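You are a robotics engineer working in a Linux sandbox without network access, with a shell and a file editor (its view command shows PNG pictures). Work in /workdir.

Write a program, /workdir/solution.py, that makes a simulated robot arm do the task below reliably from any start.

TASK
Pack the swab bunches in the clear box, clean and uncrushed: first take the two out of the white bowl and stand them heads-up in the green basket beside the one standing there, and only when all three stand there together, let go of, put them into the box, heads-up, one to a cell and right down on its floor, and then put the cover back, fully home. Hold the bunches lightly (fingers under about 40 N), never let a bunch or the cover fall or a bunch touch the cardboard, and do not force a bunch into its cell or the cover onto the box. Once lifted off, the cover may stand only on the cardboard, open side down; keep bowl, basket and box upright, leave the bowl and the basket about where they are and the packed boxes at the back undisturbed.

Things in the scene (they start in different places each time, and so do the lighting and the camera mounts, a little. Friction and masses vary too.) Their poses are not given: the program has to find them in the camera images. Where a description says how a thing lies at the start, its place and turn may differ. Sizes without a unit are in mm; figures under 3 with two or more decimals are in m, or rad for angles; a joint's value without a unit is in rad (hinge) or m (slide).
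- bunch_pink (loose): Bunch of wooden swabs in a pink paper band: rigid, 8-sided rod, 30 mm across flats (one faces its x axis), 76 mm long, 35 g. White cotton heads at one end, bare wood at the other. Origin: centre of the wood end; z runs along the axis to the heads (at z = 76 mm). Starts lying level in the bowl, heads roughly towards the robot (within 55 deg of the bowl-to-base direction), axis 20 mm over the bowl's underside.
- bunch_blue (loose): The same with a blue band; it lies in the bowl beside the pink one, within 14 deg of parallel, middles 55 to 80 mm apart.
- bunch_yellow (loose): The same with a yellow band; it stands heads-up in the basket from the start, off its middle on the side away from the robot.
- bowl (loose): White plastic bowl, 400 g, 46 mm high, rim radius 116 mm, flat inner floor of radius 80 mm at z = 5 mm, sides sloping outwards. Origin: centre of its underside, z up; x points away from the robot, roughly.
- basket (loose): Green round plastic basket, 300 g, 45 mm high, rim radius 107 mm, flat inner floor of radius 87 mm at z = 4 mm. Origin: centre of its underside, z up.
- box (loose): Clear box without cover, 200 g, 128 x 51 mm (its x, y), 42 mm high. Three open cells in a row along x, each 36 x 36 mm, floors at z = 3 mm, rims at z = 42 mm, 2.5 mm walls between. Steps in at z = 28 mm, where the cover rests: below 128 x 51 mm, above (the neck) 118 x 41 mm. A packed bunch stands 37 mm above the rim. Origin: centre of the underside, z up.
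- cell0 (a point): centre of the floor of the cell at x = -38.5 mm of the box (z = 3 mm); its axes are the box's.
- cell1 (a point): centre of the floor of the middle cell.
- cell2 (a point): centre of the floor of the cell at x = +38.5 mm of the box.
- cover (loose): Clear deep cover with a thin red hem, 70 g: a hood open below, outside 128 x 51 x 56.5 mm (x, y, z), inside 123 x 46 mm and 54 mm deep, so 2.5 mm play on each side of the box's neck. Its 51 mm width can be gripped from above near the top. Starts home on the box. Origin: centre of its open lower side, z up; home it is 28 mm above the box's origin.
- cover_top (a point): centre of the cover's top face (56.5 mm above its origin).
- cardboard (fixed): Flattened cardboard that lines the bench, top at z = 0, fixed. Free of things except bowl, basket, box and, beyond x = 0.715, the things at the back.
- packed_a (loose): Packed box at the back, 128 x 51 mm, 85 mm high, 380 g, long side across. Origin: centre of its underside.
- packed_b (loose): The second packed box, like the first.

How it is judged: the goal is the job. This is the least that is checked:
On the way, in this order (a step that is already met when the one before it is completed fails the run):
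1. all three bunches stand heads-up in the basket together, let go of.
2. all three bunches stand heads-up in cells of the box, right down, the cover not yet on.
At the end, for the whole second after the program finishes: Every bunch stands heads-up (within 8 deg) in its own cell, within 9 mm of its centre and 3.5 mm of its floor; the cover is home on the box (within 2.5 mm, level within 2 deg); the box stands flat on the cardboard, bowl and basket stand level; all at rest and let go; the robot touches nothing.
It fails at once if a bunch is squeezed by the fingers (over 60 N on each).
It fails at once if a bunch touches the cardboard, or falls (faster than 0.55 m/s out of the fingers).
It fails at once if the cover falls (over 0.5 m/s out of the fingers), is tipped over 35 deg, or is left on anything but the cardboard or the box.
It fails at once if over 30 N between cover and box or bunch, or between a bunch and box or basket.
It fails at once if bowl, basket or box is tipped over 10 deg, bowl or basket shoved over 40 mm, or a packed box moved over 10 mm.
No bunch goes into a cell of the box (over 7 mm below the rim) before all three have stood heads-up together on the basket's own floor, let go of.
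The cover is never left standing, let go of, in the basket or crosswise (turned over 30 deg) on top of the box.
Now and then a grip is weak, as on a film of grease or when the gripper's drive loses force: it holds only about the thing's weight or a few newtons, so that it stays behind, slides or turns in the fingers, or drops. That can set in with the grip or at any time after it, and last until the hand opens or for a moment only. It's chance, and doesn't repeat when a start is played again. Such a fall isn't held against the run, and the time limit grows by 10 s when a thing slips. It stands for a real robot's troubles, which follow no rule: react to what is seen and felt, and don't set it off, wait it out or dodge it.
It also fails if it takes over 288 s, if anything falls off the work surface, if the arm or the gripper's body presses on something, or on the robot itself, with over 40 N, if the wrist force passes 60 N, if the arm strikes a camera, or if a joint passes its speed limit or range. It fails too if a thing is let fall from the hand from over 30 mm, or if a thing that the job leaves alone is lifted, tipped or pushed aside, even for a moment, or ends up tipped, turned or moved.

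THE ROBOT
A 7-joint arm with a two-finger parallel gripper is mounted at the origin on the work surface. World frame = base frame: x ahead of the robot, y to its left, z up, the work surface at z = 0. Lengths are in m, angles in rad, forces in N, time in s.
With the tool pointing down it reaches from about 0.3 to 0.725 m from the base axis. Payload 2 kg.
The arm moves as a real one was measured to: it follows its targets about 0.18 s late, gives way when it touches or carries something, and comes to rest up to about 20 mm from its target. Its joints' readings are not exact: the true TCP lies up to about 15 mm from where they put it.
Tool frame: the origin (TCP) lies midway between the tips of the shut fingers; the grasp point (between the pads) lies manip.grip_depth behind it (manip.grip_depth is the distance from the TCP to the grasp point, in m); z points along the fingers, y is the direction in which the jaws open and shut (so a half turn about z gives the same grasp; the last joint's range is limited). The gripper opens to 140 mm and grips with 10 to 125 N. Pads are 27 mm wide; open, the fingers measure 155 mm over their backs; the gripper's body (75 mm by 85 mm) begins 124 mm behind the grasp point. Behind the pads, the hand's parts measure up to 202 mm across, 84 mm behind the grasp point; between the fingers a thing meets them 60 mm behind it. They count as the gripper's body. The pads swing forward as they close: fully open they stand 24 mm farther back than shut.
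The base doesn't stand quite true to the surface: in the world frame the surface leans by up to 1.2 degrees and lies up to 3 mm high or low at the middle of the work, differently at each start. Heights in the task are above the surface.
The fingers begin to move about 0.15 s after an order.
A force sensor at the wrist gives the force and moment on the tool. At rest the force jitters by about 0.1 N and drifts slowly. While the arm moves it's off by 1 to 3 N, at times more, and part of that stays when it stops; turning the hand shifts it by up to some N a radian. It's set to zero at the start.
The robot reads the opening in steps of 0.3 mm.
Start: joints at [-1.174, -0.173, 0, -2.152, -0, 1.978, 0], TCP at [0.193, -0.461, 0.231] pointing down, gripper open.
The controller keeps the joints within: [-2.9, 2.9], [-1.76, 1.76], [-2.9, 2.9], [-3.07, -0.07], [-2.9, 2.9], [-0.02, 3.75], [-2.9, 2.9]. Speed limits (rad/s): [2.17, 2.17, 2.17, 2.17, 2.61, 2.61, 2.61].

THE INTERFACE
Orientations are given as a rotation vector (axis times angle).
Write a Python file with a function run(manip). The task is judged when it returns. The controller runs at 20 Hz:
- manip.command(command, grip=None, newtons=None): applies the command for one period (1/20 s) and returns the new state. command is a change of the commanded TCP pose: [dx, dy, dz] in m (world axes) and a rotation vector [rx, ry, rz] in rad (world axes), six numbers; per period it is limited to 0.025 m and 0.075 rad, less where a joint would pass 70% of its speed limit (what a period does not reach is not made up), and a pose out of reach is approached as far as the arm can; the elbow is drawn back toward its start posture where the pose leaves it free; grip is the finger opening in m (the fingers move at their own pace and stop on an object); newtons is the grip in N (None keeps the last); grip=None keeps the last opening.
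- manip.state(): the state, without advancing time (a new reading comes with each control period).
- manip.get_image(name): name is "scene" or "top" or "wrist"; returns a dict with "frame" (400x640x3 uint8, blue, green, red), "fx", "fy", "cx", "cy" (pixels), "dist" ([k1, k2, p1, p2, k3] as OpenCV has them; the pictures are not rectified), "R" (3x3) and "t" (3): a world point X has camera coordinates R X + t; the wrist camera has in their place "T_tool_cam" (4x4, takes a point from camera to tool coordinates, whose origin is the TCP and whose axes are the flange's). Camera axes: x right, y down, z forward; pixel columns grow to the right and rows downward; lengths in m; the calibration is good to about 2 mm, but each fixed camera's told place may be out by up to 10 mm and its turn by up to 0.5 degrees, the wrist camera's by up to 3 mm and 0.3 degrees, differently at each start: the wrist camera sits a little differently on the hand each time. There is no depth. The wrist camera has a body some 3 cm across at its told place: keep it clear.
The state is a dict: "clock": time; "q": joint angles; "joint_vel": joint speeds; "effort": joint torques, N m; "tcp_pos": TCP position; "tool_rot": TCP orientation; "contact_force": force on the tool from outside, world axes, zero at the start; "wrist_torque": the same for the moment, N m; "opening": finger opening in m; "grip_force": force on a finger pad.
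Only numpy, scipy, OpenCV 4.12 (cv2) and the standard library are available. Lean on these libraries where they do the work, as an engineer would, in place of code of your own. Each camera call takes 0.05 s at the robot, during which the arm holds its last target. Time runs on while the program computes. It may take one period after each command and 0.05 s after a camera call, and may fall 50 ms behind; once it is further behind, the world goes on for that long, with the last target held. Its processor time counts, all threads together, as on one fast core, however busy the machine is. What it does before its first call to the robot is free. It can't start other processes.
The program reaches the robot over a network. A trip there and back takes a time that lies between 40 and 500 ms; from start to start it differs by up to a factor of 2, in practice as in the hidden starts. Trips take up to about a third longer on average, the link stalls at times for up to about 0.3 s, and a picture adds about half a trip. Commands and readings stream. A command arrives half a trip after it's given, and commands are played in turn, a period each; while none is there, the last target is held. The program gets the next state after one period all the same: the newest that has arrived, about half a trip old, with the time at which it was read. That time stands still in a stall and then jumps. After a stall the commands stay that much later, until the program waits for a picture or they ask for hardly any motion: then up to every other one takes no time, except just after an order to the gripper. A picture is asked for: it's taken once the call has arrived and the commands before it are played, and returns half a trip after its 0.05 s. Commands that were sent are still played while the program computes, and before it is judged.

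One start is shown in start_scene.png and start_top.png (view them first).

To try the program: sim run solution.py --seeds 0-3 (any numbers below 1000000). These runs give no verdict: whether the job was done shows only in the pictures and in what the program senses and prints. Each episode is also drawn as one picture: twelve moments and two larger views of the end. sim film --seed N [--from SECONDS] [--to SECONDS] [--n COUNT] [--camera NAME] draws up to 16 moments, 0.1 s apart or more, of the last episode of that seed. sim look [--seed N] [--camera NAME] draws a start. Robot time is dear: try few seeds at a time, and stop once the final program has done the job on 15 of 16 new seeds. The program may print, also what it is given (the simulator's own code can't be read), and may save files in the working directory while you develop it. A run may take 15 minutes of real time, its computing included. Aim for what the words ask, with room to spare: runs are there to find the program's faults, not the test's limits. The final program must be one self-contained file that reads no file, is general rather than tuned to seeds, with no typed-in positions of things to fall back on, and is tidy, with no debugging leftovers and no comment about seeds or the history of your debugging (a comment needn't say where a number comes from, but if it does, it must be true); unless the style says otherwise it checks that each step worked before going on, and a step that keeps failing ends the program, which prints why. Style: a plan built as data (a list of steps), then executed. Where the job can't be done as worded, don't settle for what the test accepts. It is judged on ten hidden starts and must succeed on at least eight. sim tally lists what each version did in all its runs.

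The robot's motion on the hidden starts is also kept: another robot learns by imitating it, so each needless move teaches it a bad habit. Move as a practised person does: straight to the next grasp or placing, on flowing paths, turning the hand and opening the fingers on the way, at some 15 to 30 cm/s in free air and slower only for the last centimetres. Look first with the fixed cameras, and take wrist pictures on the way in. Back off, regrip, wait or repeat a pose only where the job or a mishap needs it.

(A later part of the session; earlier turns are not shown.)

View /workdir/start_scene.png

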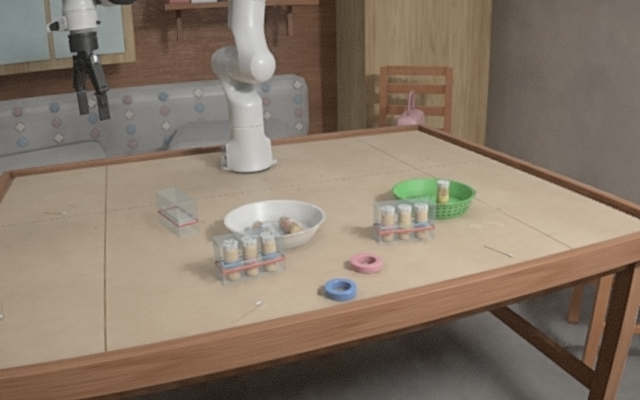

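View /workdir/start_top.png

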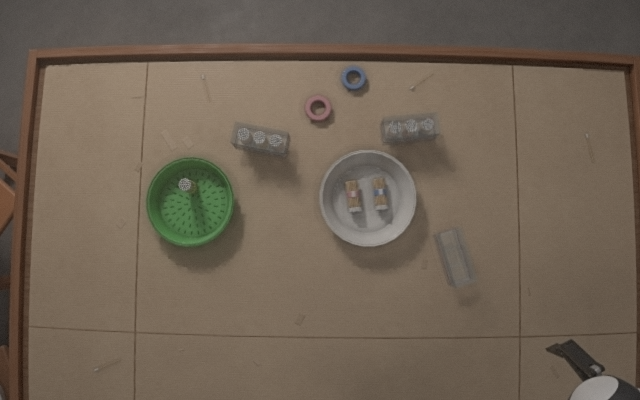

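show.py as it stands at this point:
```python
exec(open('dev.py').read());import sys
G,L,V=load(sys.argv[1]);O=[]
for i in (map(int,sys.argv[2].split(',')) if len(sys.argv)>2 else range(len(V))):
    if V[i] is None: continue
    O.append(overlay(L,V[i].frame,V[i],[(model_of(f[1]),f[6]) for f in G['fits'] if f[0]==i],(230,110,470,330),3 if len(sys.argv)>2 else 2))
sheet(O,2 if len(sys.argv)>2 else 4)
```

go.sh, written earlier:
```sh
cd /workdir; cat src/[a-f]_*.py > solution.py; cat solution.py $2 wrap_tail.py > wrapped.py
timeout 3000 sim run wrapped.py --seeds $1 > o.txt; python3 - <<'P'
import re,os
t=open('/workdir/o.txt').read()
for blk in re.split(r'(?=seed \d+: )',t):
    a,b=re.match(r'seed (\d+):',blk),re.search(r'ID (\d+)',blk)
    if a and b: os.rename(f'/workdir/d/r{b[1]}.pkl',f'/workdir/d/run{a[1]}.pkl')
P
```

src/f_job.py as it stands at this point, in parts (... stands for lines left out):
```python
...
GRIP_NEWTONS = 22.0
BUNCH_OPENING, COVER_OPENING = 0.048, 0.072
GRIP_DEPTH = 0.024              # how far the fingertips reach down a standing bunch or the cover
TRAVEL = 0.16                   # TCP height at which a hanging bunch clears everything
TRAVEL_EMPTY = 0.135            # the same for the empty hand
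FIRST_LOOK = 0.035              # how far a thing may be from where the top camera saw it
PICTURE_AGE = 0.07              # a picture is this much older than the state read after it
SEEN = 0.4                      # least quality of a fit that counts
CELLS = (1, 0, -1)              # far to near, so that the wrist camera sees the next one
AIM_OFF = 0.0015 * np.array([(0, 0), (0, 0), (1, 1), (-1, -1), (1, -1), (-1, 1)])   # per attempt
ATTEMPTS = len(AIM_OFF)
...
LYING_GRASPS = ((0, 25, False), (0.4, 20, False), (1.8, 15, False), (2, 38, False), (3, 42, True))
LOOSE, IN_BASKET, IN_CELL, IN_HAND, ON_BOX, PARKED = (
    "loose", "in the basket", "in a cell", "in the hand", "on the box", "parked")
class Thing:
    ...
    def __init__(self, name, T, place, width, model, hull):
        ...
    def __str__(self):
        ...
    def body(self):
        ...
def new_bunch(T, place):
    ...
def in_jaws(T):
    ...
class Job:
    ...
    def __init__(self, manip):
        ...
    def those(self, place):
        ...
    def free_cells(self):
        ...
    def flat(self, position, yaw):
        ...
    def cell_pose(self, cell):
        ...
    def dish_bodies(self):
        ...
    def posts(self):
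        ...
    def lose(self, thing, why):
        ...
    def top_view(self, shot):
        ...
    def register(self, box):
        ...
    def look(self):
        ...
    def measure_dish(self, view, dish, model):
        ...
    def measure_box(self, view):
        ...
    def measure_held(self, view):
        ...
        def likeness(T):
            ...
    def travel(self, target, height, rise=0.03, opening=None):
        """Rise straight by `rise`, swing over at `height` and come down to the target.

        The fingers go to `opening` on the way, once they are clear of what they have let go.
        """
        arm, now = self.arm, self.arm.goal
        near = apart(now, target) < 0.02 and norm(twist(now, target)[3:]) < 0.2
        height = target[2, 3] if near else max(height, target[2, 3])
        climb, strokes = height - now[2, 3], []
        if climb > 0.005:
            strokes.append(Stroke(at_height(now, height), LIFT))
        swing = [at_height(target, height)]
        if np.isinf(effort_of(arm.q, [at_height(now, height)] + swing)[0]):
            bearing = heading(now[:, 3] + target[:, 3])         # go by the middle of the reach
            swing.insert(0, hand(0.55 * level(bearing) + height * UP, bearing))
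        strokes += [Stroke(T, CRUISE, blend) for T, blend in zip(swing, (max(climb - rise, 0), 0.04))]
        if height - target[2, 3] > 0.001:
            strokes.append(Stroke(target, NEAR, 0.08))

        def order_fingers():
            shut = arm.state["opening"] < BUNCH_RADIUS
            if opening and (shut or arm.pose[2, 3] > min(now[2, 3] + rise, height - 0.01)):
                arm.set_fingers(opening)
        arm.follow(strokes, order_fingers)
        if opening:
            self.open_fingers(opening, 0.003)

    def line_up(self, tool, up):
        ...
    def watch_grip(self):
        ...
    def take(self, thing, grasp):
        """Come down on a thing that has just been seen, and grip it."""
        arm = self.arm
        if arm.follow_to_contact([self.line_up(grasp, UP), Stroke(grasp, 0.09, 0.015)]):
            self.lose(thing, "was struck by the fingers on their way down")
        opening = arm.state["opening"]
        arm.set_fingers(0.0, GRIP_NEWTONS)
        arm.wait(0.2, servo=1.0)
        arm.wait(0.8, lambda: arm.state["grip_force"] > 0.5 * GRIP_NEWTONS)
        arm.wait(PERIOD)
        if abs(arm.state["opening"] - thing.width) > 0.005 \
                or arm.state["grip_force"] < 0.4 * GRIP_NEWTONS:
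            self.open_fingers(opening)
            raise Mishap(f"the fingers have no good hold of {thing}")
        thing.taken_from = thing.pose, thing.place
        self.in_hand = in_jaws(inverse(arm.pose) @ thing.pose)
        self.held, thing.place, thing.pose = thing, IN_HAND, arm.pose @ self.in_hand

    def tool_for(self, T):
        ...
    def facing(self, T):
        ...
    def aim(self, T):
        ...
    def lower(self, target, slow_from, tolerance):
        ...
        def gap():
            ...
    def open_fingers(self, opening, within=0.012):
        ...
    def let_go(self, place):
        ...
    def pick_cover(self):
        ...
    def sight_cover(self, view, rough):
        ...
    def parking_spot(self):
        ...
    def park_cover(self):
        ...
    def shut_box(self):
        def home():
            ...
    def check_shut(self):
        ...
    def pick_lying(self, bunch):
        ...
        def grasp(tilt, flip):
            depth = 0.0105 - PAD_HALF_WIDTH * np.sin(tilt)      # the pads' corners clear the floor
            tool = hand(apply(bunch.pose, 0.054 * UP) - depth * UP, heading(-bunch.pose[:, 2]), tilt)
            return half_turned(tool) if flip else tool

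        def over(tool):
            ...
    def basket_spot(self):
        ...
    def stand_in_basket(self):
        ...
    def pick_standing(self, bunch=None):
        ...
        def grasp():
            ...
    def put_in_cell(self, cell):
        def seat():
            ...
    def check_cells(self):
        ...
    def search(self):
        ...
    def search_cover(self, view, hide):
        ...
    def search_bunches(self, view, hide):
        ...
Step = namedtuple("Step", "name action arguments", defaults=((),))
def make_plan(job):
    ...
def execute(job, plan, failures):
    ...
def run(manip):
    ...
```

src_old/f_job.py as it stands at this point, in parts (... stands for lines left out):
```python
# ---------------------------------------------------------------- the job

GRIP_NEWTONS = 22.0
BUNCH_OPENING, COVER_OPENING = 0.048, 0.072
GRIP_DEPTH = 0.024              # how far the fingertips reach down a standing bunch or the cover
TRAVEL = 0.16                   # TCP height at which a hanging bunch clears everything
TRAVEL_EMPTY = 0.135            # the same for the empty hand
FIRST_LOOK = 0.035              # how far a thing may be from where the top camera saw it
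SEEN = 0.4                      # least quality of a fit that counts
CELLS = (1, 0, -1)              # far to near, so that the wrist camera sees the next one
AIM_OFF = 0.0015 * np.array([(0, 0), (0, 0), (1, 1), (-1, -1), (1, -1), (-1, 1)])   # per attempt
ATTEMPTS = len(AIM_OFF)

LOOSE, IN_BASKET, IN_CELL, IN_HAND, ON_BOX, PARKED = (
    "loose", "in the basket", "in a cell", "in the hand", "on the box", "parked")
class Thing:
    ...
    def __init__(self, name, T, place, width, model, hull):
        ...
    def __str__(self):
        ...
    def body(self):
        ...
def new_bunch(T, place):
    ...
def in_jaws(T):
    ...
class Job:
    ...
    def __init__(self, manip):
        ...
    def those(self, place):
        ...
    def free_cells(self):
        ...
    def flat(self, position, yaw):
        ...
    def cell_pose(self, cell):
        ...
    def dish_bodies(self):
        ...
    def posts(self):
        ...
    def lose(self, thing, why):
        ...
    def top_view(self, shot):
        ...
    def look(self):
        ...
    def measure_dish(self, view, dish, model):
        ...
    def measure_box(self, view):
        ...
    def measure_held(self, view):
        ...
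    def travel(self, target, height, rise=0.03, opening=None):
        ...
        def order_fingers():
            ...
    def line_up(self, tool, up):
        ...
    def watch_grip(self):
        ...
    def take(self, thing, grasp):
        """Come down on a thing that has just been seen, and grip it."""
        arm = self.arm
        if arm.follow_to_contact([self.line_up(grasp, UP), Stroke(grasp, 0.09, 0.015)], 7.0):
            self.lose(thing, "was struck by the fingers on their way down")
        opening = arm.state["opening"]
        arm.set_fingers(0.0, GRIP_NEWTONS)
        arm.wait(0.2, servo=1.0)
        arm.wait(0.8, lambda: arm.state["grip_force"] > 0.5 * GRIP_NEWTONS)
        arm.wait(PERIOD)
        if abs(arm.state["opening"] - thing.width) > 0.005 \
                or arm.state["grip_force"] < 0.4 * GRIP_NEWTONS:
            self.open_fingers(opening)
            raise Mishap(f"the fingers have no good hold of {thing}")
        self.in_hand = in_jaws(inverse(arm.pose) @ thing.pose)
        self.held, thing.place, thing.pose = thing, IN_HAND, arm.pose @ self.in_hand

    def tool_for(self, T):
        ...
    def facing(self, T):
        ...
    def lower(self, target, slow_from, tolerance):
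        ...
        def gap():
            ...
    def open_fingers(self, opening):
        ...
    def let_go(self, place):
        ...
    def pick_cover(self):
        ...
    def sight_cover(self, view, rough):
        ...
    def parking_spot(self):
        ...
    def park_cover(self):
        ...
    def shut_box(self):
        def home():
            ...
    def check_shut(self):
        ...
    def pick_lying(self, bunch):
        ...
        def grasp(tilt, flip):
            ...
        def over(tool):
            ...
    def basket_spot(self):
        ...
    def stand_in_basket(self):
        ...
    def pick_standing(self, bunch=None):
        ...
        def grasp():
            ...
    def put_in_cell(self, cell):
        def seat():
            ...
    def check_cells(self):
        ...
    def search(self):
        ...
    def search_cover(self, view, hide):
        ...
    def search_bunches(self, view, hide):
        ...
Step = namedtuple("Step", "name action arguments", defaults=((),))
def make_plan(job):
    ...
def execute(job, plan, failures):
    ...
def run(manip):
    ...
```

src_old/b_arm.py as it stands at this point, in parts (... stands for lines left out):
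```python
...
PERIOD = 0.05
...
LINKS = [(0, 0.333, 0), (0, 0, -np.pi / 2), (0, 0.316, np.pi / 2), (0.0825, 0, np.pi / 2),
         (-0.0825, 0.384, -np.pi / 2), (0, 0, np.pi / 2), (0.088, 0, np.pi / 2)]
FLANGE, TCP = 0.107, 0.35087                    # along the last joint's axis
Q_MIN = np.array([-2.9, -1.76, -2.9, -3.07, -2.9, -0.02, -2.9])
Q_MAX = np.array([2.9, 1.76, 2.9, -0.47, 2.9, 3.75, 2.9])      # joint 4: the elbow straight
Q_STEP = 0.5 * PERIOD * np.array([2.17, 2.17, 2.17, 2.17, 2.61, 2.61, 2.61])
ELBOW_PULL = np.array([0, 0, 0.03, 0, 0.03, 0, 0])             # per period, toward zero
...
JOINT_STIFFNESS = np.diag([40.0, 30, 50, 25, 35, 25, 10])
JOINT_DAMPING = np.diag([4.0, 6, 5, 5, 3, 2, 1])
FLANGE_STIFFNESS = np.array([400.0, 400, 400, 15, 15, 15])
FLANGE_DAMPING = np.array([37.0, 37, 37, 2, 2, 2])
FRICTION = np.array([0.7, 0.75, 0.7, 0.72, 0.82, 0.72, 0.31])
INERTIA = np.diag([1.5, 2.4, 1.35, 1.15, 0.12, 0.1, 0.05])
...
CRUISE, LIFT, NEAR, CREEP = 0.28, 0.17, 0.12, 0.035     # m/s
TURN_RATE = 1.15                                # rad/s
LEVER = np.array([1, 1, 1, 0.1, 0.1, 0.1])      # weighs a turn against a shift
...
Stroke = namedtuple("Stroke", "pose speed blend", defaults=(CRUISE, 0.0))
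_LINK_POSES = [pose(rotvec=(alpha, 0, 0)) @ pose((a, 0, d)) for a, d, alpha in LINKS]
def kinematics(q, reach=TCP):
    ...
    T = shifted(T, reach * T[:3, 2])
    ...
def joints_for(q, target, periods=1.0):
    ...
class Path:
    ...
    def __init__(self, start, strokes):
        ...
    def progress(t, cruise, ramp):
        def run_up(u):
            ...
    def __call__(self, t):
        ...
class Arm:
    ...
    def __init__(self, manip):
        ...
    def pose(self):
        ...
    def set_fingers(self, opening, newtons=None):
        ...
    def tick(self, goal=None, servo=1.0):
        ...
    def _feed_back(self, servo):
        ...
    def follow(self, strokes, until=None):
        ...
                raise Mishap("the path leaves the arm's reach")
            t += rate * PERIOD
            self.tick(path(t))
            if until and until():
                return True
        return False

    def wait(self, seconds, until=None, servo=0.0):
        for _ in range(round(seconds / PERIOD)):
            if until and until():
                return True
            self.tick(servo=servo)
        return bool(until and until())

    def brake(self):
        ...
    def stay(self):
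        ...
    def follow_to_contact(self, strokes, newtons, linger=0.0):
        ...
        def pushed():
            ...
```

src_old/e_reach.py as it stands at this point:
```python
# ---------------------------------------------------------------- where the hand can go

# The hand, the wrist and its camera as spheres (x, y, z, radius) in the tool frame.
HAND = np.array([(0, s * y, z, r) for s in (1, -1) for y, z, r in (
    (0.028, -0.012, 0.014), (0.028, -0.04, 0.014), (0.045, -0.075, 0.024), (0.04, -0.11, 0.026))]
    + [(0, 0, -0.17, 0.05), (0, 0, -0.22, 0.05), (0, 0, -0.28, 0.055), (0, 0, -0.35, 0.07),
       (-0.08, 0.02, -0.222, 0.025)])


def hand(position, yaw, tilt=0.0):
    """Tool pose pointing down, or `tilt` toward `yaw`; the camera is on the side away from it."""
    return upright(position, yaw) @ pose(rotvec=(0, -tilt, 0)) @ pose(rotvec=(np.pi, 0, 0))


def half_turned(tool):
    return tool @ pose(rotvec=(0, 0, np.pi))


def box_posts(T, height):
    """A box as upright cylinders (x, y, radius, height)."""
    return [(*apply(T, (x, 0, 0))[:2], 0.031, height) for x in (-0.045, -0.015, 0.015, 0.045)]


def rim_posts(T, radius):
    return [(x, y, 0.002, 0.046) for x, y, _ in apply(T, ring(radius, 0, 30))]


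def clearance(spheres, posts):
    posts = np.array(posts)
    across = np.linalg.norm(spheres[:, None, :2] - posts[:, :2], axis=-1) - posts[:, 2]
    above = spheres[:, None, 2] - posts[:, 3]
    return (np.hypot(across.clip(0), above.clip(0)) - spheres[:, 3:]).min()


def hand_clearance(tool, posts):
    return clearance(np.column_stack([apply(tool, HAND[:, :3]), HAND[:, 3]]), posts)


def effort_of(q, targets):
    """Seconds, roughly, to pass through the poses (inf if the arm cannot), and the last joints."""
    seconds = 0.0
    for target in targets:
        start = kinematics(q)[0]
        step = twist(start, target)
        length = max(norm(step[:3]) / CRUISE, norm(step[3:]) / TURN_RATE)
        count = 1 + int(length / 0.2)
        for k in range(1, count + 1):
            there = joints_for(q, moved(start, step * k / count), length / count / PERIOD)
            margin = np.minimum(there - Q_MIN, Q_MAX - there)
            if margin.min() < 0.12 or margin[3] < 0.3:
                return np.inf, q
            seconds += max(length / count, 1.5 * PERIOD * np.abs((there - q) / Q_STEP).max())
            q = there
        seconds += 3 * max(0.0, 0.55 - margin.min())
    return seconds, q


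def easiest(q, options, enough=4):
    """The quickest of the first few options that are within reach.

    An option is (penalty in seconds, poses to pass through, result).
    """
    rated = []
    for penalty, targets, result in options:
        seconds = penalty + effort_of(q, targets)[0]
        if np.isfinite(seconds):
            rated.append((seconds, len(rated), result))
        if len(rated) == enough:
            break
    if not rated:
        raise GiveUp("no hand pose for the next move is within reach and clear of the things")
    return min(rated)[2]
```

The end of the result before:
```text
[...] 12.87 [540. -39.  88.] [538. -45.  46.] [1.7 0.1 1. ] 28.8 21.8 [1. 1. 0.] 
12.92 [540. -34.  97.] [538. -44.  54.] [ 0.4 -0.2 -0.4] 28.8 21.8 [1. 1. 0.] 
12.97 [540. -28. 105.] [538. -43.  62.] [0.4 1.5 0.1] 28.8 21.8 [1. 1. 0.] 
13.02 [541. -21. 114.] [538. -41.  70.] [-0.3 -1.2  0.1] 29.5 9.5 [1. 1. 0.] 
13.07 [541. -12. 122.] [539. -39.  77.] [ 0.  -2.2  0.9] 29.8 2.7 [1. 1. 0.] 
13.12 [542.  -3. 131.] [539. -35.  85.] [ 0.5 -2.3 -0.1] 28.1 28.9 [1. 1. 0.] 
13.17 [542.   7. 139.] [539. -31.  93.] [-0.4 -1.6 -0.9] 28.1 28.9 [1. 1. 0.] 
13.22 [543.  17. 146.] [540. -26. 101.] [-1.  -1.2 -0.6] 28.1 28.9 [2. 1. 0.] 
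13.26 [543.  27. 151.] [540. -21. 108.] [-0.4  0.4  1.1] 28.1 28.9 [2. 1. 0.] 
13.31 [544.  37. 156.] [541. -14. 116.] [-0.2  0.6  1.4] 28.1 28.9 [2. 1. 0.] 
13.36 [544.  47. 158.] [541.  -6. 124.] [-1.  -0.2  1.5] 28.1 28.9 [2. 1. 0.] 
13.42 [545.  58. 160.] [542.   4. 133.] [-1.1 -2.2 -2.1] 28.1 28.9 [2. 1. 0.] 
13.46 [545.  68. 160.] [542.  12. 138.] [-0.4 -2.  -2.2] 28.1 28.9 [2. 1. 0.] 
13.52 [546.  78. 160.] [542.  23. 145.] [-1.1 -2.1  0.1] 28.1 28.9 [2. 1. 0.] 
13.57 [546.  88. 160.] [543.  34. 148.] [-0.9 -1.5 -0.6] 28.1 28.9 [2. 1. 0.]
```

```bash
cd /workdir && python3 - <<'P'
def sub(f,a,b):
    t=open(f).read();assert t.count(a)==1,(f,a,t.count(a));open(f,'w').write(t.replace(a,b))
A,B,C,D,E,F=['src/'+x for x in('a_head.py','b_arm.py','c_vision.py','d_survey.py','e_reach.py','f_job.py')]
sub(F,"depth = 0.0105 - PAD_HALF_WIDTH * np.sin(tilt)      # the pads' corners clear the floor","depth = 0.0135 - PAD_HALF_WIDTH * np.sin(tilt)      # the pads just clear the floor")
sub(F,"        arm.wait(0.2, servo=1.0)\n        arm.wait(0.8, lambda","        arm.wait(1.0, lambda")
sub(F,"        thing.taken_from = thing.pose, thing.place\n","        arm.stay()\n        thing.taken_from = thing.pose, thing.place\n")
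sub(B,"def wait(self, seconds, until=None, servo=0.0):","def wait(self, seconds, until=None):")
sub(B,"self.tick(servo=servo)","self.tick(servo=0.0)")
P
cat > ov.py <<'E'

# forced faults: (n-th grasp, lateral distance from the grasp at which the fingers let go)
FAULTS=PLAN
_take=Job.take;_n=[0,None,0]
def take(s,t,g):
    _take(s,t,g);_n[0]+=1
    _n[1]=FAULTS.get(_n[0])
Job.take=take
_wg=Job.watch_grip
def wg(s):
    if _n[2]:
        _n[2]-=1
        if not _n[2]:s.arm.set_fingers(0.)
    elif _n[1] is not None and s.held and _n[1](s):
        print('   FORCED DROP',s.arm.pose[:3,3].round(3));_n[1]=None;_n[2]=3;s.arm.set_fingers(s.held.width+.004)
    _wg(s)
Job.watch_grip=wg
def far(d):return lambda s:apart(s.arm.pose,s.held.taken_from[0])>d
def near_basket(d):return lambda s:apart(s.arm.pose,s.basket)<d
def near_box(d):return lambda s:apart(s.arm.pose,s.box)<d
E
sed 's/^FAULTS=PLAN//' ov.py > ov1.py; echo "FAULTS={2:far(.13),5:far(.2)}" >> ov1.py; time bash go.sh 14 ov1.py; grep -v "fit \(bowl\|basket\|open\)" o.txt
```

```text
seed 14: ran (51.2 s, 1.15 s of it while the program computed)
  peaks (forces smoothed over 0.04 s; joint_speed as a share of its limit): {'wrist_N': 7.14, 'joint_speed': 0.51}
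  printed:
       0.0 s  lift the cover
          fit cover_model 0.85 [ -0.2  -8.2   4.4 -22.5 -15.5  -1.9]
       4.6 s  stand the cover on the cardboard
          fit cover_model 0.88 [-0.2 -0.6  0.4 -0.6 -7.4 -0.1]
          down True [-0.2 -0.2  1.2] open 50.0 24.9
       7.4 s  pick up bunch 2
          fit headless_bunch_model 0.77 [-0.1  0.8  0.8 37.2  0.6  0. ]
      11.4 s  stand bunch 2 in the basket
       FORCED DROP [0.461 0.233 0.161]
              the bunch has slipped out of the fingers
      14.1 s  search for the bunch
          fit headless_bunch_model 0.67 [  0.   -4.    1.2 -94.5  -0.    0. ]
          fit bunch_model 0.37 [ -0.1  -8.3   2.3 -84.2   0.1   0. ]
          fit headless_bunch_model 0.66 [  0.   -4.5   1.8 -97.9  -1.9   0. ]
          fit bunch_model 0.73 [-0.  -2.   1.5 -2.5  0.9  0. ]
          fit bunch_model 0.75 [-0.  -2.3 -0.4  0.2  0.8  0. ]
      16.8 s  pick up bunch 2
          fit bunch_model 0.47 [ 1.1  4.5 -5.1 75.3 74.7  0. ]
      21.5 s  stand bunch 2 in the basket
          fit bunch_model 0.72 [ -2.6  -0.3   0.3   2.  -25.2   0. ]
          fit bunch_model 0.48 [ -0.7  -0.    0.2   1.  -26.2   0. ]
          fit bunch_model 0.74 [ -1.8  -0.4   3.5   2.1 -19.9   0. ]
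          fit bunch_model 0.72 [ -2.6  -0.3   0.3   2.  -25.2   0. ]
          fit bunch_model 0.68 [-5.1 -0.6  3.4  2.2 31.2 -0. ]
          fit bunch_model 0.58 [-5.7 -0.6  0.3  2.  22.9 -0. ]
          down True [ 0.6 -0.8 -1.8] open 28.8 24.1
      26.5 s  pick up bunch 3
          fit headless_bunch_model 0.57 [ -0.7  -3.6  -1.2 -19.4  46.3  -0. ]
      31.5 s  stand bunch 3 in the basket
          fit bunch_model 0.85 [-0.4 -0.1 -1.3 -0.   3.5 -0. ]
          down True [ 0.7 -0.9  0.6] open 28.8 22.2
      36.1 s  take a bunch for cell 2
          fit heads_model 0.79 [ 1.5  0.8 -0.1  0.   0.  -0. ]
          fit heads_model 0.86 [ 0.1  2.8 -0.1  0.   0.   0. ]
          fit heads_model 0.68 [ 5.7  2.4 -0.3  0.   0.  -0. ]
      40.7 s  put a bunch in cell 2
       FORCED DROP [0.575 0.192 0.158]
              the bunch has slipped out of the fingers
      43.0 s  search for the bunch
          fit bunch_model 0.15 [ -0.    9.6  -3.4 143.7   1.1   0. ]
          fit headless_bunch_model 0.66 [ 0.1 -0.3  2.4 18.1 -0.   0. ]
          fit bunch_model 0.23 [  0.1   3.7   1.2 161.   -0.5  -0. ]
      45.7 s  pick up bunch 3
          fit headless_bunch_model 0.61 [-1.9 -0.2  1.7 18.3  5.3 -0. ]
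      49.8 s  stand bunch 3 in the basket
    Stopped: no hand pose for the next move is within reach and clear of the things.
    ID 74898025
seed 14 drawn, picture: /workdir/pics/film_50_14.png
1 run

real	1m1.617s
user	0m0.048s
sys	0m0.023s
```

```bash
cd /workdir && cat > show.py <<'E'
exec(open('dev.py').read());import sys
G,L,V=load(sys.argv[1]);O=[];TL=Lens(G['start_top'][0])
for i in (map(int,sys.argv[2].split(',')) if len(sys.argv)>2 else range(len(V))):
    items=[(model_of(f[1]),f[6]) for f in G['fits'] if f[0]==i];k=3 if len(sys.argv)>2 else 2
    if V[i] is None:
        im=G['looks'][i][1];v=View(TL,im['frame'],fixed_eye(im));O.append(overlay(TL,im['frame'],v,[],(180,110,420,330),k));continue
    O.append(overlay(L,V[i].frame,V[i],items,(230,110,470,330),k))
sheet(O,3 if len(sys.argv)>2 else 4)
E
timeout 100 python3 show.py 14 3,4,5,9,10; python3 - <<'P'
import cv2
a=cv2.imread('/workdir/pics/film_50_14.png');print(a.shape)
P
```

View /workdir/pics/m.png

```text
(1125, 1200, 3)
```

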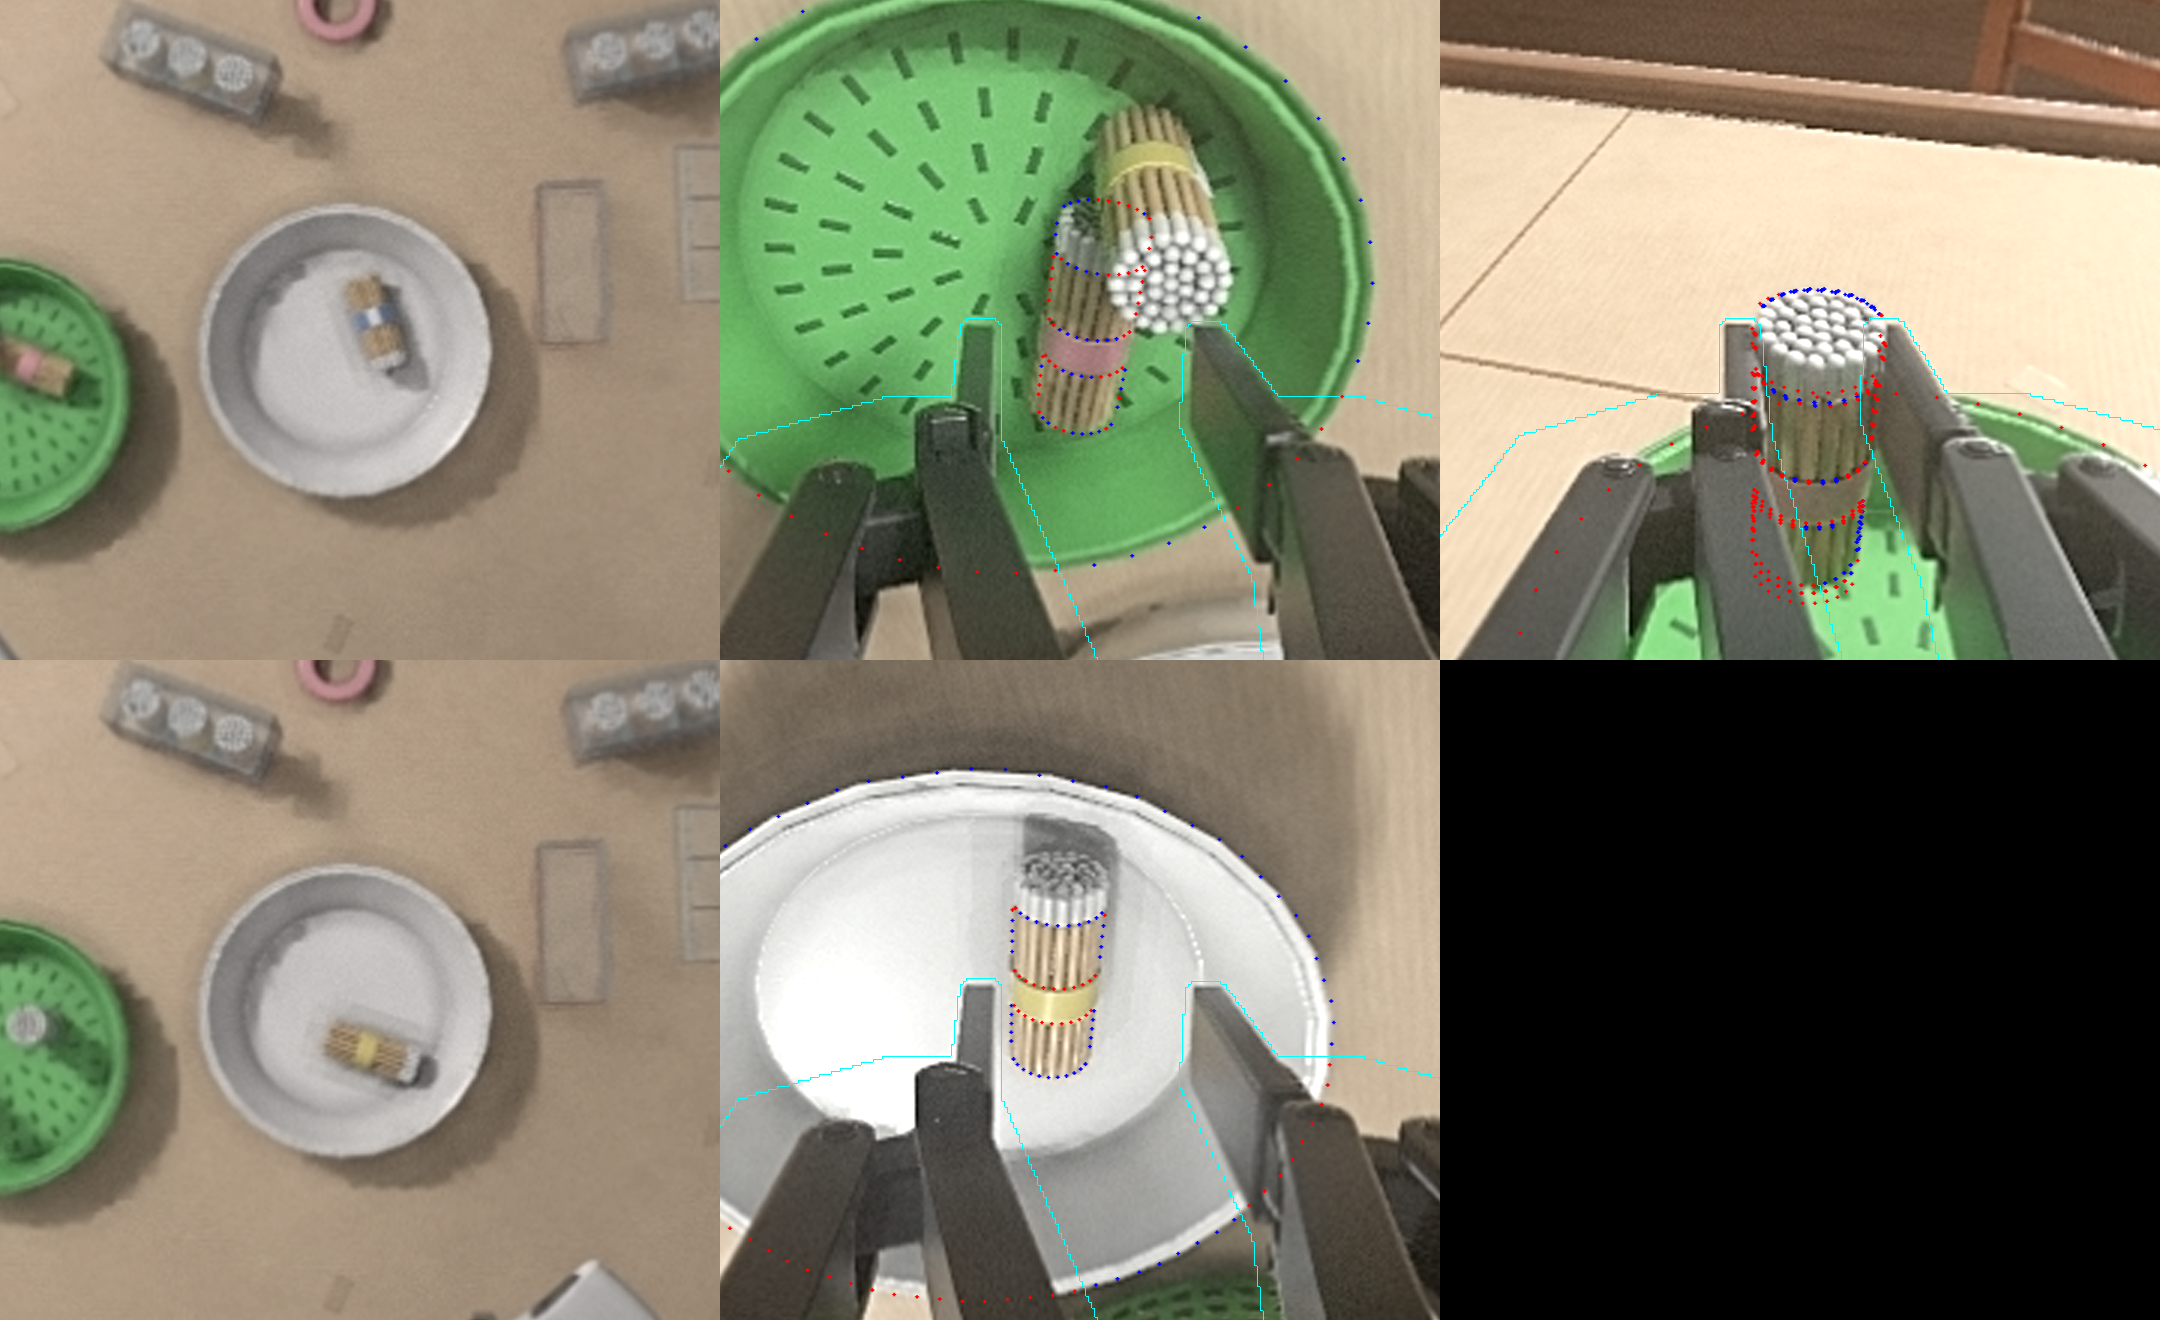

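```bash
cd /workdir && python3 - <<'P'
def sub(f,a,b):
    t=open(f).read();assert t.count(a)==1,(f,a,t.count(a));open(f,'w').write(t.replace(a,b))
A,B,C,D,E,F=['src/'+x for x in('a_head.py','b_arm.py','c_vision.py','d_survey.py','e_reach.py','f_job.py')]
sub(E,'''def easiest(q, options, enough=4):''','''def detour(start, target):
    """A pose on the way, in the middle of the arm's reach and with its wrist unwound."""
    bearing = heading(start[:, 3] + target[:, 3])
    return hand(0.55 * level(bearing) + max(target[2, 3], TRAVEL) * UP, bearing)


def easiest(q, options, enough):''')
sub(E,'''        seconds = penalty + effort_of(q, targets)[0]
        if np.isfinite(seconds):
            rated.append((seconds, len(rated), result))
''','''        seconds = effort_of(q, targets)
        if np.isinf(seconds):
            seconds = effort_of(q, [detour(kinematics(q)[0], targets[0])] + targets)
        if np.isfinite(seconds):
            rated.append((seconds + penalty, len(rated), result))
''')
sub(E,"return np.inf, q","return np.inf")
sub(E,"    return seconds, q","    return seconds")
sub(E,'''(inf if the arm cannot), and the last joints."""''','''from joints q; inf if the arm cannot."""''')
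sub(F,'''        if np.isinf(effort_of(arm.q, [at_height(now, height)] + swing)[0]):
            bearing = heading(now[:, 3] + target[:, 3])         # go by the middle of the reach
            swing.insert(0, hand(0.55 * level(bearing) + height * UP, bearing))
''','''        if not near and np.isinf(effort_of(arm.q, [at_height(now, height)] + swing)):
            swing.insert(0, detour(now, swing[0]))
''')
sub(F,'''TRAVEL = 0.16                   # TCP height at which a hanging bunch clears everything
TRAVEL_EMPTY = 0.135            # the same for the empty hand
''','')
sub(E,'''# The hand, the wrist and''','''TRAVEL = 0.16                   # TCP height at which a hanging bunch clears everything
TRAVEL_EMPTY = 0.135            # the same for the empty hand
# The hand, the wrist and''')
P
cat > offrec.py <<'E'
import sys;A=sys.argv[1:];sys.argv=sys.argv[:1]
exec(open('offjob.py').read())
_tk=Job.take
def take2(s,t,g):
    if t.picked_lying:s.notes.append('pickroom %.3f flip %d'%(hand_clearance(g,s.posts()),g[:3,0]@t.pose[:3,2]>0))
    _tk(s,t,g)
Job.take=take2
for k in map(int,A):
    rng=np.random.default_rng(k)
    def prep(j):
        j.pick_cover();j.park_cover();j.travel(hand((.3,0,.22),0),.2)
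        L=j.those(LOOSE);y=j.those(IN_BASKET)[0];c=j.basket[:3,3];a=heading(y.pose[:3,3]-c)
        L[0].pose=pose(c+.045*level(a+rng.choice([-2.1,2.1]))+.004*UP);L[0].place=IN_BASKET
        while 1:
            w=k%3;p=(j.bowl[:3,3]+rng.uniform(0,.05)*level(rng.uniform(0,7))+.02*UP,c+rng.uniform(0,.06)*level(rng.uniform(0,7))+.019*UP,np.array([rng.uniform(.38,.7),rng.uniform(-.35,.4),.015]))[w]
            T=lying(p,rng.uniform(0,7));S=np.array([(*apply(T,z*UP),.015) for z in(.008,.038,.068)])
            P=[q if q[2]!=BUNCH_RADIUS+.012 else (*q[:2],.016,.08) for q in j.posts()]
            if clearance(S,P)>0 and(w<2 or floor_under(p,j.bowl,j.basket)==0):break
        L[1].pose=T;L[1].fallen=True;j.notes.append('%s r %.2f rel %.1f'%(('bowl','basket','bench')[w],norm(p[:2]),wrap(heading(-T[:,2])-heading(p))))
        j.pick_standing=None;j.all_stood=False
    def stop(j,*a):j.done=True;raise Mishap('ok')
    Job.pick_standing=stop;heads_grain=lambda *a:1
    _p=print;print=lambda *a,**kw:_p(k,*a[1:],**kw);_print=print
    one(k%24,prep);print=_print=_p
E
seq 100 171 | OMP_NUM_THREADS=1 timeout 1500 xargs -P 4 -n 18 python3 offrec.py | sed 's/place q//;s/elbow.*jt//'
```

```text
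154 18.6 margin 0.37 q3 0.3  19.0 v 0.42 | basket r 0.68 rel 0.0 | pickroom -0.011 flip 0 | tilt 15 q46 [-2.1 -0.1  2.8] |  [-1.6 -0.9  1.7 -0.7] low 0.106 room 0.010 err 0.2 bunch 0.036 | ok
136 18.9 margin 0.37 q3 0.3  17.0 v 0.4 | basket r 0.68 rel 0.5 | pickroom -0.016 flip 0 | tilt 25 q46 [-2.2  0.6  2.9] |  [-2.   1.2  2.   0.6] low 0.169 room 0.016 err 0.1 bunch 0.027 | ok
100 18.4 margin 0.37 q3 0.3  20.0 v 0.47 | basket r 0.67 rel 0.9 | pickroom -0.014 flip 0 | tilt 25 q46 [-2.   0.7  2.6] |  [-1.3  0.7  1.6  0.8] low 0.170 room 0.018 err 0.1 bunch 0.029 | ok
118 22.2 margin 0.17 q3 0.4  29.0 v 0.5 | basket r 0.63 rel -2.6 | pickroom 0.007 flip 0 | tilt 20 q46 [-1.2 -0.1  1.8] |  [-1.3 -0.8  1.6 -0.8] low 0.137 room 0.014 err 0.1 bunch 0.037 | ok
155 8.1 margin 0.38 q3 0.2  6.0 v 0.42 | bench r 0.64 rel -3.1 | GIVEUP no hand pose for the next move is within reach and clear of the things
137 19.6 margin 0.37 q3 0.6  22.0 v 0.51 | bench r 0.63 rel -1.9 | pickroom 0.031 flip 0 | tilt 25 q46 [-1.5 -0.4  1.9] |  [-1.5 -0.5  1.3 -0.5] low 0.170 room 0.019 err 0.1 bunch 0.030 | ok
119 17.1 margin 0.38 q3 0.3  18.0 v 0.51 | bench r 0.39 rel 3.1 | pickroom 0.018 flip 1 | tilt 42 q46 [-1.7 -0.   1.6] |  [-2.1 -1.2  2.4  2.3] low 0.254 room 0.027 err 0.0 bunch 0.038 | ok
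101 22.3 margin 0.2 q3 0.4  29.0 v 0.44 | bench r 0.62 rel -2.6 | pickroom 0.017 flip 0 | tilt 20 q46 [-1.3 -0.1  1.8] |  [-1.2 -0.9  1.6 -0.8] low 0.138 room 0.015 err 0.1 bunch 0.037 | ok
156 20.6 margin 0.37 q3 0.3  22.0 v 0.51 | bowl r 0.50 rel 2.0 | pickroom 0.044 flip 0 | tilt 20 q46 [-2.1  0.4  2.2] |  [-2.   1.3  2.   0.6] low 0.138 room 0.015 err 0.1 bunch 0.027 | ok
138 17.2 margin 0.38 q3 0.6  19.0 v 0.51 | bowl r 0.51 rel -1.9 | pickroom 0.044 flip 0 | tilt 20 q46 [-2.1 -0.5  2.2] |  [-1.9  1.1  1.9  0.6] low 0.138 room 0.013 err 0.0 bunch 0.026 | ok
120 18.7 margin 0.37 q3 1.1  22.0 v 0.51 | bowl r 0.66 rel -1.1 | pickroom 0.037 flip 0 | tilt 25 q46 [-2.  -0.8  2.4] |  [-1.8 -1.   1.9 -0.7] low 0.169 room 0.020 err 0.1 bunch 0.035 | ok
102 17.6 margin 0.37 q3 0.3  19.0 v 0.48 | bowl r 0.62 rel 0.2 | pickroom 0.030 flip 0 | tilt 20 q46 [-2.4  0.3  3. ] |  [-1.7 -0.9  1.6 -0.6] low 0.137 room 0.013 err 0.1 bunch 0.025 | ok
157 19.4 margin 0.37 q3 0.7  23.0 v 0.5 | basket r 0.68 rel -1.5 | pickroom 0.001 flip 1 | tilt 42 q46 [-1.5 -0.7  1.9] |  [-2.  -1.   2.4  2.1] low 0.245 room 0.022 err 0.4 bunch 0.033 | ok
139 17.5 margin 0.38 q3 0.2  20.0 v 0.51 | basket r 0.50 rel 1.5 | pickroom -0.019 flip 0 | tilt 25 q46 [-2.3  0.6  2.4] |  [-1.6 -0.7  1.5 -0.6] low 0.167 room 0.019 err 0.1 bunch 0.035 | ok
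121 18.3 margin 0.37 q3 0.3  20.0 v 0.5 | basket r 0.60 rel 2.0 | pickroom -0.019 flip 0 | tilt 25 q46 [-1.6  0.3  2. ] |  [-1.5 -0.8  1.7 -0.8] low 0.169 room 0.020 err 0.1 bunch 0.034 | ok
103 17.9 margin 0.36 q3 0.7  22.0 v 0.51 | basket r 0.59 rel -1.6 | pickroom -0.019 flip 1 | tilt 42 q46 [-1.8 -0.8  1.9] |  [-2.2  1.1  2.1 -2.4] low 0.262 room 0.022 err 0.1 bunch 0.033 | ok
158 21.2 margin 0.16 q3 0.8  30.0 v 0.52 | bench r 0.62 rel 2.7 | pickroom 0.051 flip 0 | tilt 20 q46 [-1.3  0.1  1.8] |  [-1.2 -0.8  1.4 -0.7] low 0.138 room 0.014 err 0.0 bunch 0.030 | ok
140 17.0 margin 0.15 q3 0.4  19.0 v 0.5 | bench r 0.39 rel 0.9 | pickroom 0.124 flip 0 | tilt 15 q46 [-2.9  0.5  2.8] |  [-1.8  0.8  1.6  0.5] low 0.105 room 0.010 err 0.2 bunch 0.021 | ok
122 17.7 margin 0.16 q3 0.4  21.0 v 0.46 | bench r 0.42 rel 0.6 | pickroom 0.106 flip 0 | tilt 15 q46 [-2.9  0.5  2.9] |  [-1.5  1.1  1.7  0.7] low 0.104 room 0.007 err 0.2 bunch 0.033 | ok
104 18.1 margin 0.37 q3 0.5  22.0 v 0.5 | bench r 0.65 rel -0.6 | pickroom 0.019 flip 0 | tilt 20 q46 [-2.2 -0.6  2.8] |  [-1.6  0.8  1.5  0.6] low 0.139 room 0.014 err 0.1 bunch 0.025 | ok
159 22.8 margin 0.08 q3 0.4  27.0 v 0.42 | bowl r 0.53 rel 2.8 | pickroom 0.037 flip 0 | tilt 25 q46 [-1.6  0.   1.8] |  [-1.7  0.9  1.6  0.6] low 0.168 room 0.016 err 0.1 bunch 0.027 | ok
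141 19.0 margin 0.37 q3 0.5  19.0 v 0.5 | bowl r 0.58 rel -1.4 | pickroom 0.013 flip 1 | tilt 42 q46 [-1.9 -0.8  2. ] |  [-2.2 -1.2  2.4  2.3] low 0.255 room 0.026 err 0.9 bunch 0.037 | ok
105 17.4 margin 0.37 q3 0.9  24.0 v 0.51 | bowl r 0.56 rel 0.4 | pickroom 0.055 flip 0 | tilt 20 q46 [-2.5  0.7  2.9] |  [-1.6 -1.   1.5 -0.6] low 0.138 room 0.014 err 0.0 bunch 0.040 | ok
123 18.8 margin 0.37 q3 0.5  20.0 v 0.5 | bowl r 0.53 rel -1.3 | pickroom 0.020 flip 1 | tilt 42 q46 [-2.2 -1.   2.2] |  [-2.  -1.1  2.2  2.2] low 0.253 room 0.022 err 0.1 bunch 0.033 | ok
142 9.9 margin 0.37 q3 0.3  9.0 v 0.41 | basket r 0.63 rel 3.0 | GIVEUP no hand pose for the next move is within reach and clear of the things
160 18.7 margin 0.37 q3 0.6  21.0 v 0.49 | basket r 0.71 rel -0.3 | pickroom -0.016 flip 0 | tilt 25 q46 [-2.1 -0.6  2.9] |  [-1.3 -0.7  1.6 -0.8] low 0.169 room 0.020 err 0.1 bunch 0.036 | ok
106 18.2 margin 0.37 q3 0.4  22.0 v 0.51 | basket r 0.65 rel -0.5 | pickroom -0.019 flip 0 | tilt 20 q46 [-2.2 -0.6  2.8] |  [-1.3  0.7  1.6  0.8] low 0.139 room 0.014 err 0.3 bunch 0.026 | ok
124 18.5 margin 0.37 q3 0.3  19.0 v 0.49 | basket r 0.65 rel 1.1 | pickroom 0.006 flip 0 | tilt 25 q46 [-2.1  0.7  2.5] |  [-1.7  0.9  1.9  0.7] low 0.169 room 0.020 err 0.1 bunch 0.034 | ok
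143 17.1 margin 0.22 q3 0.4  19.0 v 0.48 | bench r 0.48 rel -0.0 | pickroom 0.034 flip 0 | tilt 15 q46 [-2.8  0.   3. ] |  [-1.8  1.2  1.7  0.6] low 0.107 room 0.009 err 0.1 bunch 0.035 | ok
161 18.2 margin 0.37 q3 0.6  23.0 v 0.52 | bench r 0.68 rel -1.5 | pickroom 0.014 flip 0 | tilt 25 q46 [-1.6 -0.5  2.1] |  [-1.6  0.6  1.4  0.5] low 0.170 room 0.010 err 0.1 bunch 0.021 | ok
107 16.8 margin 0.38 q3 0.3  18.0 v 0.51 | bench r 0.41 rel -2.4 | pickroom 0.022 flip 1 | tilt 42 q46 [-1.9 -0.3  1.7] |  [-2.5 -1.6  2.4  2.4] low 0.262 room 0.029 err 0.0 bunch 0.040 | ok
125 18.1 margin 0.36 q3 0.7  19.0 v 0.5 | bench r 0.51 rel -1.7 | pickroom 0.019 flip 1 | tilt 42 q46 [-2.  -0.7  1.9] |  [-1.8 -0.8  2.2  2.2] low 0.248 room 0.027 err 0.1 bunch 0.038 | ok
144 18.6 margin 0.37 q3 0.4  20.0 v 0.45 | bowl r 0.66 rel 2.1 | pickroom 0.044 flip 0 | tilt 20 q46 [-1.4  0.2  1.9] |  [-1.4 -0.7  1.6 -0.8] low 0.138 room 0.013 err 0.4 bunch 0.028 | ok
108 9.8 margin 0.37 q3 0.3  8.0 v 0.43 | bowl r 0.52 rel 3.0 | GIVEUP no hand pose for the next move is within reach and clear of the things
162 17.0 margin 0.38 q3 0.7  20.0 v 0.51 | bowl r 0.53 rel -1.6 | pickroom 0.048 flip 0 | tilt 20 q46 [-2.2 -0.6  2.3] |  [-1.6  0.8  1.7  0.7] low 0.139 room 0.011 err 0.1 bunch 0.022 | ok
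145 9.0 margin 0.38 q3 0.3  8.0 v 0.42 | basket r 0.59 rel 2.9 | GIVEUP no hand pose for the next move is within reach and clear of the things
126 22.3 margin 0.07 q3 0.4  27.0 v 0.47 | bowl r 0.65 rel 2.8 | pickroom 0.020 flip 0 | tilt 15 q46 [-1.2 -0.   1.8] |  [-1.7 -0.8  1.6 -0.6] low 0.107 room 0.009 err 0.1 bunch 0.023 | ok
163 11.0 margin 0.38 q3 0.6  14.0 v 0.51 | basket r 0.55 rel 3.0 | the path leaves the arm's reach | GIVEUP no hand pose for the next move is within reach and clear of the things
109 20.1 margin 0.37 q3 0.3  22.0 v 0.5 | basket r 0.62 rel 1.7 | pickroom 0.003 flip 0 | tilt 25 q46 [-1.7  0.3  2.1] |  [-1.9  1.1  2.   0.7] low 0.169 room 0.016 err 0.0 bunch 0.027 | ok
146 17.3 margin 0.37 q3 0.3  17.0 v 0.51 | bench r 0.41 rel 2.7 | pickroom 0.015 flip 1 | tilt 42 q46 [-1.7  0.2  1.6] |  [-2.2  1.3  2.5 -2.2] low 0.262 room 0.027 err 0.0 bunch 0.038 | ok
164 8.6 margin 0.38 q3 0.2  7.0 v 0.42 | bench r 0.69 rel -3.0 | GIVEUP no hand pose for the next move is within reach and clear of the things
127 17.5 margin 0.36 q3 0.4  17.0 v 0.42 | basket r 0.57 rel 0.0 | pickroom -0.000 flip 0 | tilt 15 q46 [-2.5 -0.1  2.9] |  [-1.4  0.7  1.4  0.7] low 0.107 room 0.010 err 0.2 bunch 0.024 | ok
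110 9.2 margin 0.38 q3 0.3  8.0 v 0.46 | bench r 0.72 rel 2.2 | GIVEUP no hand pose for the next move is within reach and clear of the things
165 8.8 margin 0.37 q3 0.2  7.0 v 0.42 | bowl r 0.55 rel -2.9 | GIVEUP no hand pose for the next move is within reach and clear of the things
111 9.0 margin 0.37 q3 0.3  8.0 v 0.4 | bowl r 0.53 rel -3.1 | GIVEUP no hand pose for the next move is within reach and clear of the things
147 18.1 margin 0.37 q3 0.5  25.0 v 0.52 | bowl r 0.52 rel 1.7 | pickroom 0.016 flip 0 | tilt 25 q46 [-2.1  0.5  2.2] |  [-1.2 -0.8  1.5 -0.8] low 0.169 room 0.020 err 0.1 bunch 0.037 | ok
128 21.1 margin 0.37 q3 0.3  25.0 v 0.49 | bench r 0.66 rel 2.2 | pickroom 0.010 flip 0 | tilt 20 q46 [-1.2  0.1  1.8] |  [-1.6  0.8  1.5  0.6] low 0.139 room 0.014 err 0.2 bunch 0.025 | ok
166 20.6 margin 0.13 q3 0.4  26.0 v 0.51 | basket r 0.62 rel -2.6 | pickroom -0.019 flip 0 | tilt 20 q46 [-1.3 -0.1  1.8] |  [-2.1  1.2  2.   0.5] low 0.138 room 0.008 err 0.0 bunch 0.019 | ok
148 18.2 margin 0.34 q3 0.4  21.0 v 0.5 | basket r 0.64 rel 2.4 | pickroom -0.017 flip 0 | tilt 15 q46 [-1.4  0.1  1.9] |  [-1.6 -0.9  1.8 -0.7] low 0.108 room 0.010 err 0.1 bunch 0.037 | ok
112 19.0 margin 0.37 q3 0.8  22.0 v 0.51 | basket r 0.65 rel -1.0 | pickroom -0.014 flip 0 | tilt 20 q46 [-2.1 -0.7  2.5] |  [-1.2 -0.8  1.6 -0.8] low 0.139 room 0.015 err 0.1 bunch 0.036 | ok
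129 16.8 margin 0.37 q3 0.7  20.0 v 0.52 | bowl r 0.53 rel -0.8 | pickroom 0.047 flip 0 | tilt 15 q46 [-2.5 -0.6  2.7] |  [-1.4  0.7  1.5  0.7] low 0.107 room 0.009 err 0.2 bunch 0.023 | ok
149 17.0 margin 0.38 q3 0.4  19.0 v 0.51 | bench r 0.44 rel -2.5 | pickroom 0.014 flip 1 | tilt 42 q46 [-1.7 -0.3  1.6] |  [-2.  -1.2  2.3  2.2] low 0.252 room 0.020 err 0.0 bunch 0.031 | ok
167 19.8 margin 0.23 q3 0.3  25.0 v 0.51 | bench r 0.63 rel 2.5 | pickroom -0.014 flip 0 | tilt 20 q46 [-1.3  0.2  1.8] |  [-1.4  0.8  1.6  0.8] low 0.138 room 0.014 err 0.1 bunch 0.028 | ok
113 19.8 margin 0.37 q3 0.5  23.0 v 0.51 | bench r 0.70 rel -2.0 | pickroom 0.083 flip 0 | tilt 15 q46 [-1.3 -0.2  2. ] |  [-1.1 -0.5  1.1 -0.6] low 0.107 room 0.009 err 0.2 bunch 0.024 | ok
130 19.2 margin 0.37 q3 0.3  20.0 v 0.49 | basket r 0.66 rel 1.0 | pickroom -0.014 flip 0 | tilt 25 q46 [-2.1  0.7  2.6] |  [-1.8  1.   1.9  0.7] low 0.170 room 0.020 err 0.1 bunch 0.032 | ok
150 8.9 margin 0.38 q3 0.3  8.0 v 0.47 | bowl r 0.61 rel -2.9 | GIVEUP no hand pose for the next move is within reach and clear of the things
168 17.9 margin 0.37 q3 0.6  20.0 v 0.45 | bowl r 0.66 rel -0.3 | pickroom 0.044 flip 0 | tilt 20 q46 [-2.2 -0.5  2.9] |  [-1.4 -0.8  1.6 -0.8] low 0.138 room 0.014 err 0.2 bunch 0.028 | ok
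114 16.7 margin 0.35 q3 0.8  23.0 v 0.52 | bowl r 0.53 rel 0.5 | pickroom 0.039 flip 0 | tilt 20 q46 [-2.6  0.8  2.9] |  [-1.5 -1.   1.6 -0.7] low 0.138 room 0.013 err 0.1 bunch 0.040 | ok
131 17.2 margin 0.37 q3 0.2  16.0 v 0.5 | bench r 0.77 rel 0.5 | pickroom -0.003 flip 0 | tilt 25 q46 [-1.9  0.3  2.8] |  [-1.9 -0.9  1.7 -0.6] low 0.170 room 0.020 err 0.1 bunch 0.031 | ok
151 20.6 margin 0.27 q3 0.4  21.0 v 0.5 | basket r 0.56 rel 2.5 | pickroom -0.014 flip 0 | tilt 25 q46 [-1.6  0.1  1.8] |  [-1.9  0.9  1.8  0.6] low 0.168 room 0.019 err 0.1 bunch 0.030 | ok
132 9.8 margin 0.37 q3 0.3  8.0 v 0.43 | bowl r 0.52 rel -2.8 | GIVEUP no hand pose for the next move is within reach and clear of the things
115 19.2 margin 0.31 q3 0.2  21.0 v 0.43 | basket r 0.51 rel 2.3 | pickroom -0.019 flip 0 | tilt 25 q46 [-1.9  0.2  2. ] |  [-2.5  1.4  2.   0.4] low 0.170 room 0.016 err 0.3 bunch 0.027 | ok
169 18.0 margin 0.37 q3 1.0  23.0 v 0.51 | basket r 0.62 rel -1.1 | pickroom -0.014 flip 0 | tilt 20 q46 [-2.1 -0.7  2.5] |  [-1.8  0.9  1.8  0.6] low 0.139 room 0.008 err 0.2 bunch 0.019 | ok
152 18.5 margin 0.37 q3 0.7  25.0 v 0.5 | bench r 0.72 rel -1.0 | pickroom 0.017 flip 0 | tilt 25 q46 [-1.8 -0.7  2.4] |  [-1.5  0.7  1.4  0.6] low 0.170 room 0.017 err 0.1 bunch 0.028 | ok
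116 8.6 margin 0.38 q3 0.2  7.0 v 0.42 | bench r 0.77 rel 2.8 | GIVEUP no hand pose for the next move is within reach and clear of the things
170 8.6 margin 0.38 q3 0.3  6.0 v 0.46 | bench r 0.77 rel -2.3 | GIVEUP no hand pose for the next move is within reach and clear of the things
133 21.2 margin 0.27 q3 0.3  27.0 v 0.47 | basket r 0.65 rel 2.6 | pickroom -0.019 flip 0 | tilt 15 q46 [-1.3  0.   1.9] |  [-1.4  0.9  1.7  0.7] low 0.107 room 0.008 err 0.1 bunch 0.019 | ok
153 17.6 margin 0.37 q3 0.3  19.0 v 0.5 | bowl r 0.54 rel 0.7 | pickroom 0.052 flip 0 | tilt 20 q46 [-2.5  0.8  2.8] |  [-2.1  1.2  1.9  0.5] low 0.138 room 0.014 err 0.1 bunch 0.029 | ok
117 17.6 margin 0.36 q3 0.7  21.0 v 0.46 | bowl r 0.53 rel -0.8 | pickroom 0.042 flip 0 | tilt 15 q46 [-2.5 -0.6  2.7] |  [-1.5 -0.9  1.6 -0.7] low 0.106 room 0.008 err 0.2 bunch 0.022 | ok
171 17.2 margin 0.3 q3 0.3  19.0 v 0.43 | bowl r 0.50 rel -0.1 | pickroom 0.024 flip 0 | tilt 15 q46 [-2.7 -0.1  3. ] |  [-1.7  1.   1.7  0.7] low 0.106 room 0.008 err 0.2 bunch 0.024 | ok
134 18.9 margin 0.37 q3 0.3  18.0 v 0.5 | bench r 0.67 rel 1.2 | pickroom 0.001 flip 0 | tilt 25 q46 [-1.9  0.6  2.4] |  [-2.1  1.1  1.9  0.6] low 0.170 room 0.021 err 0.2 bunch 0.034 | ok
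135 17.4 margin 0.37 q3 0.5  19.0 v 0.49 | bowl r 0.56 rel -0.0 | pickroom 0.050 flip 0 | tilt 15 q46 [-2.6 -0.1  2.9] |  [-1.5 -0.8  1.5 -0.6] low 0.107 room 0.008 err 0.2 bunch 0.021 | ok
```

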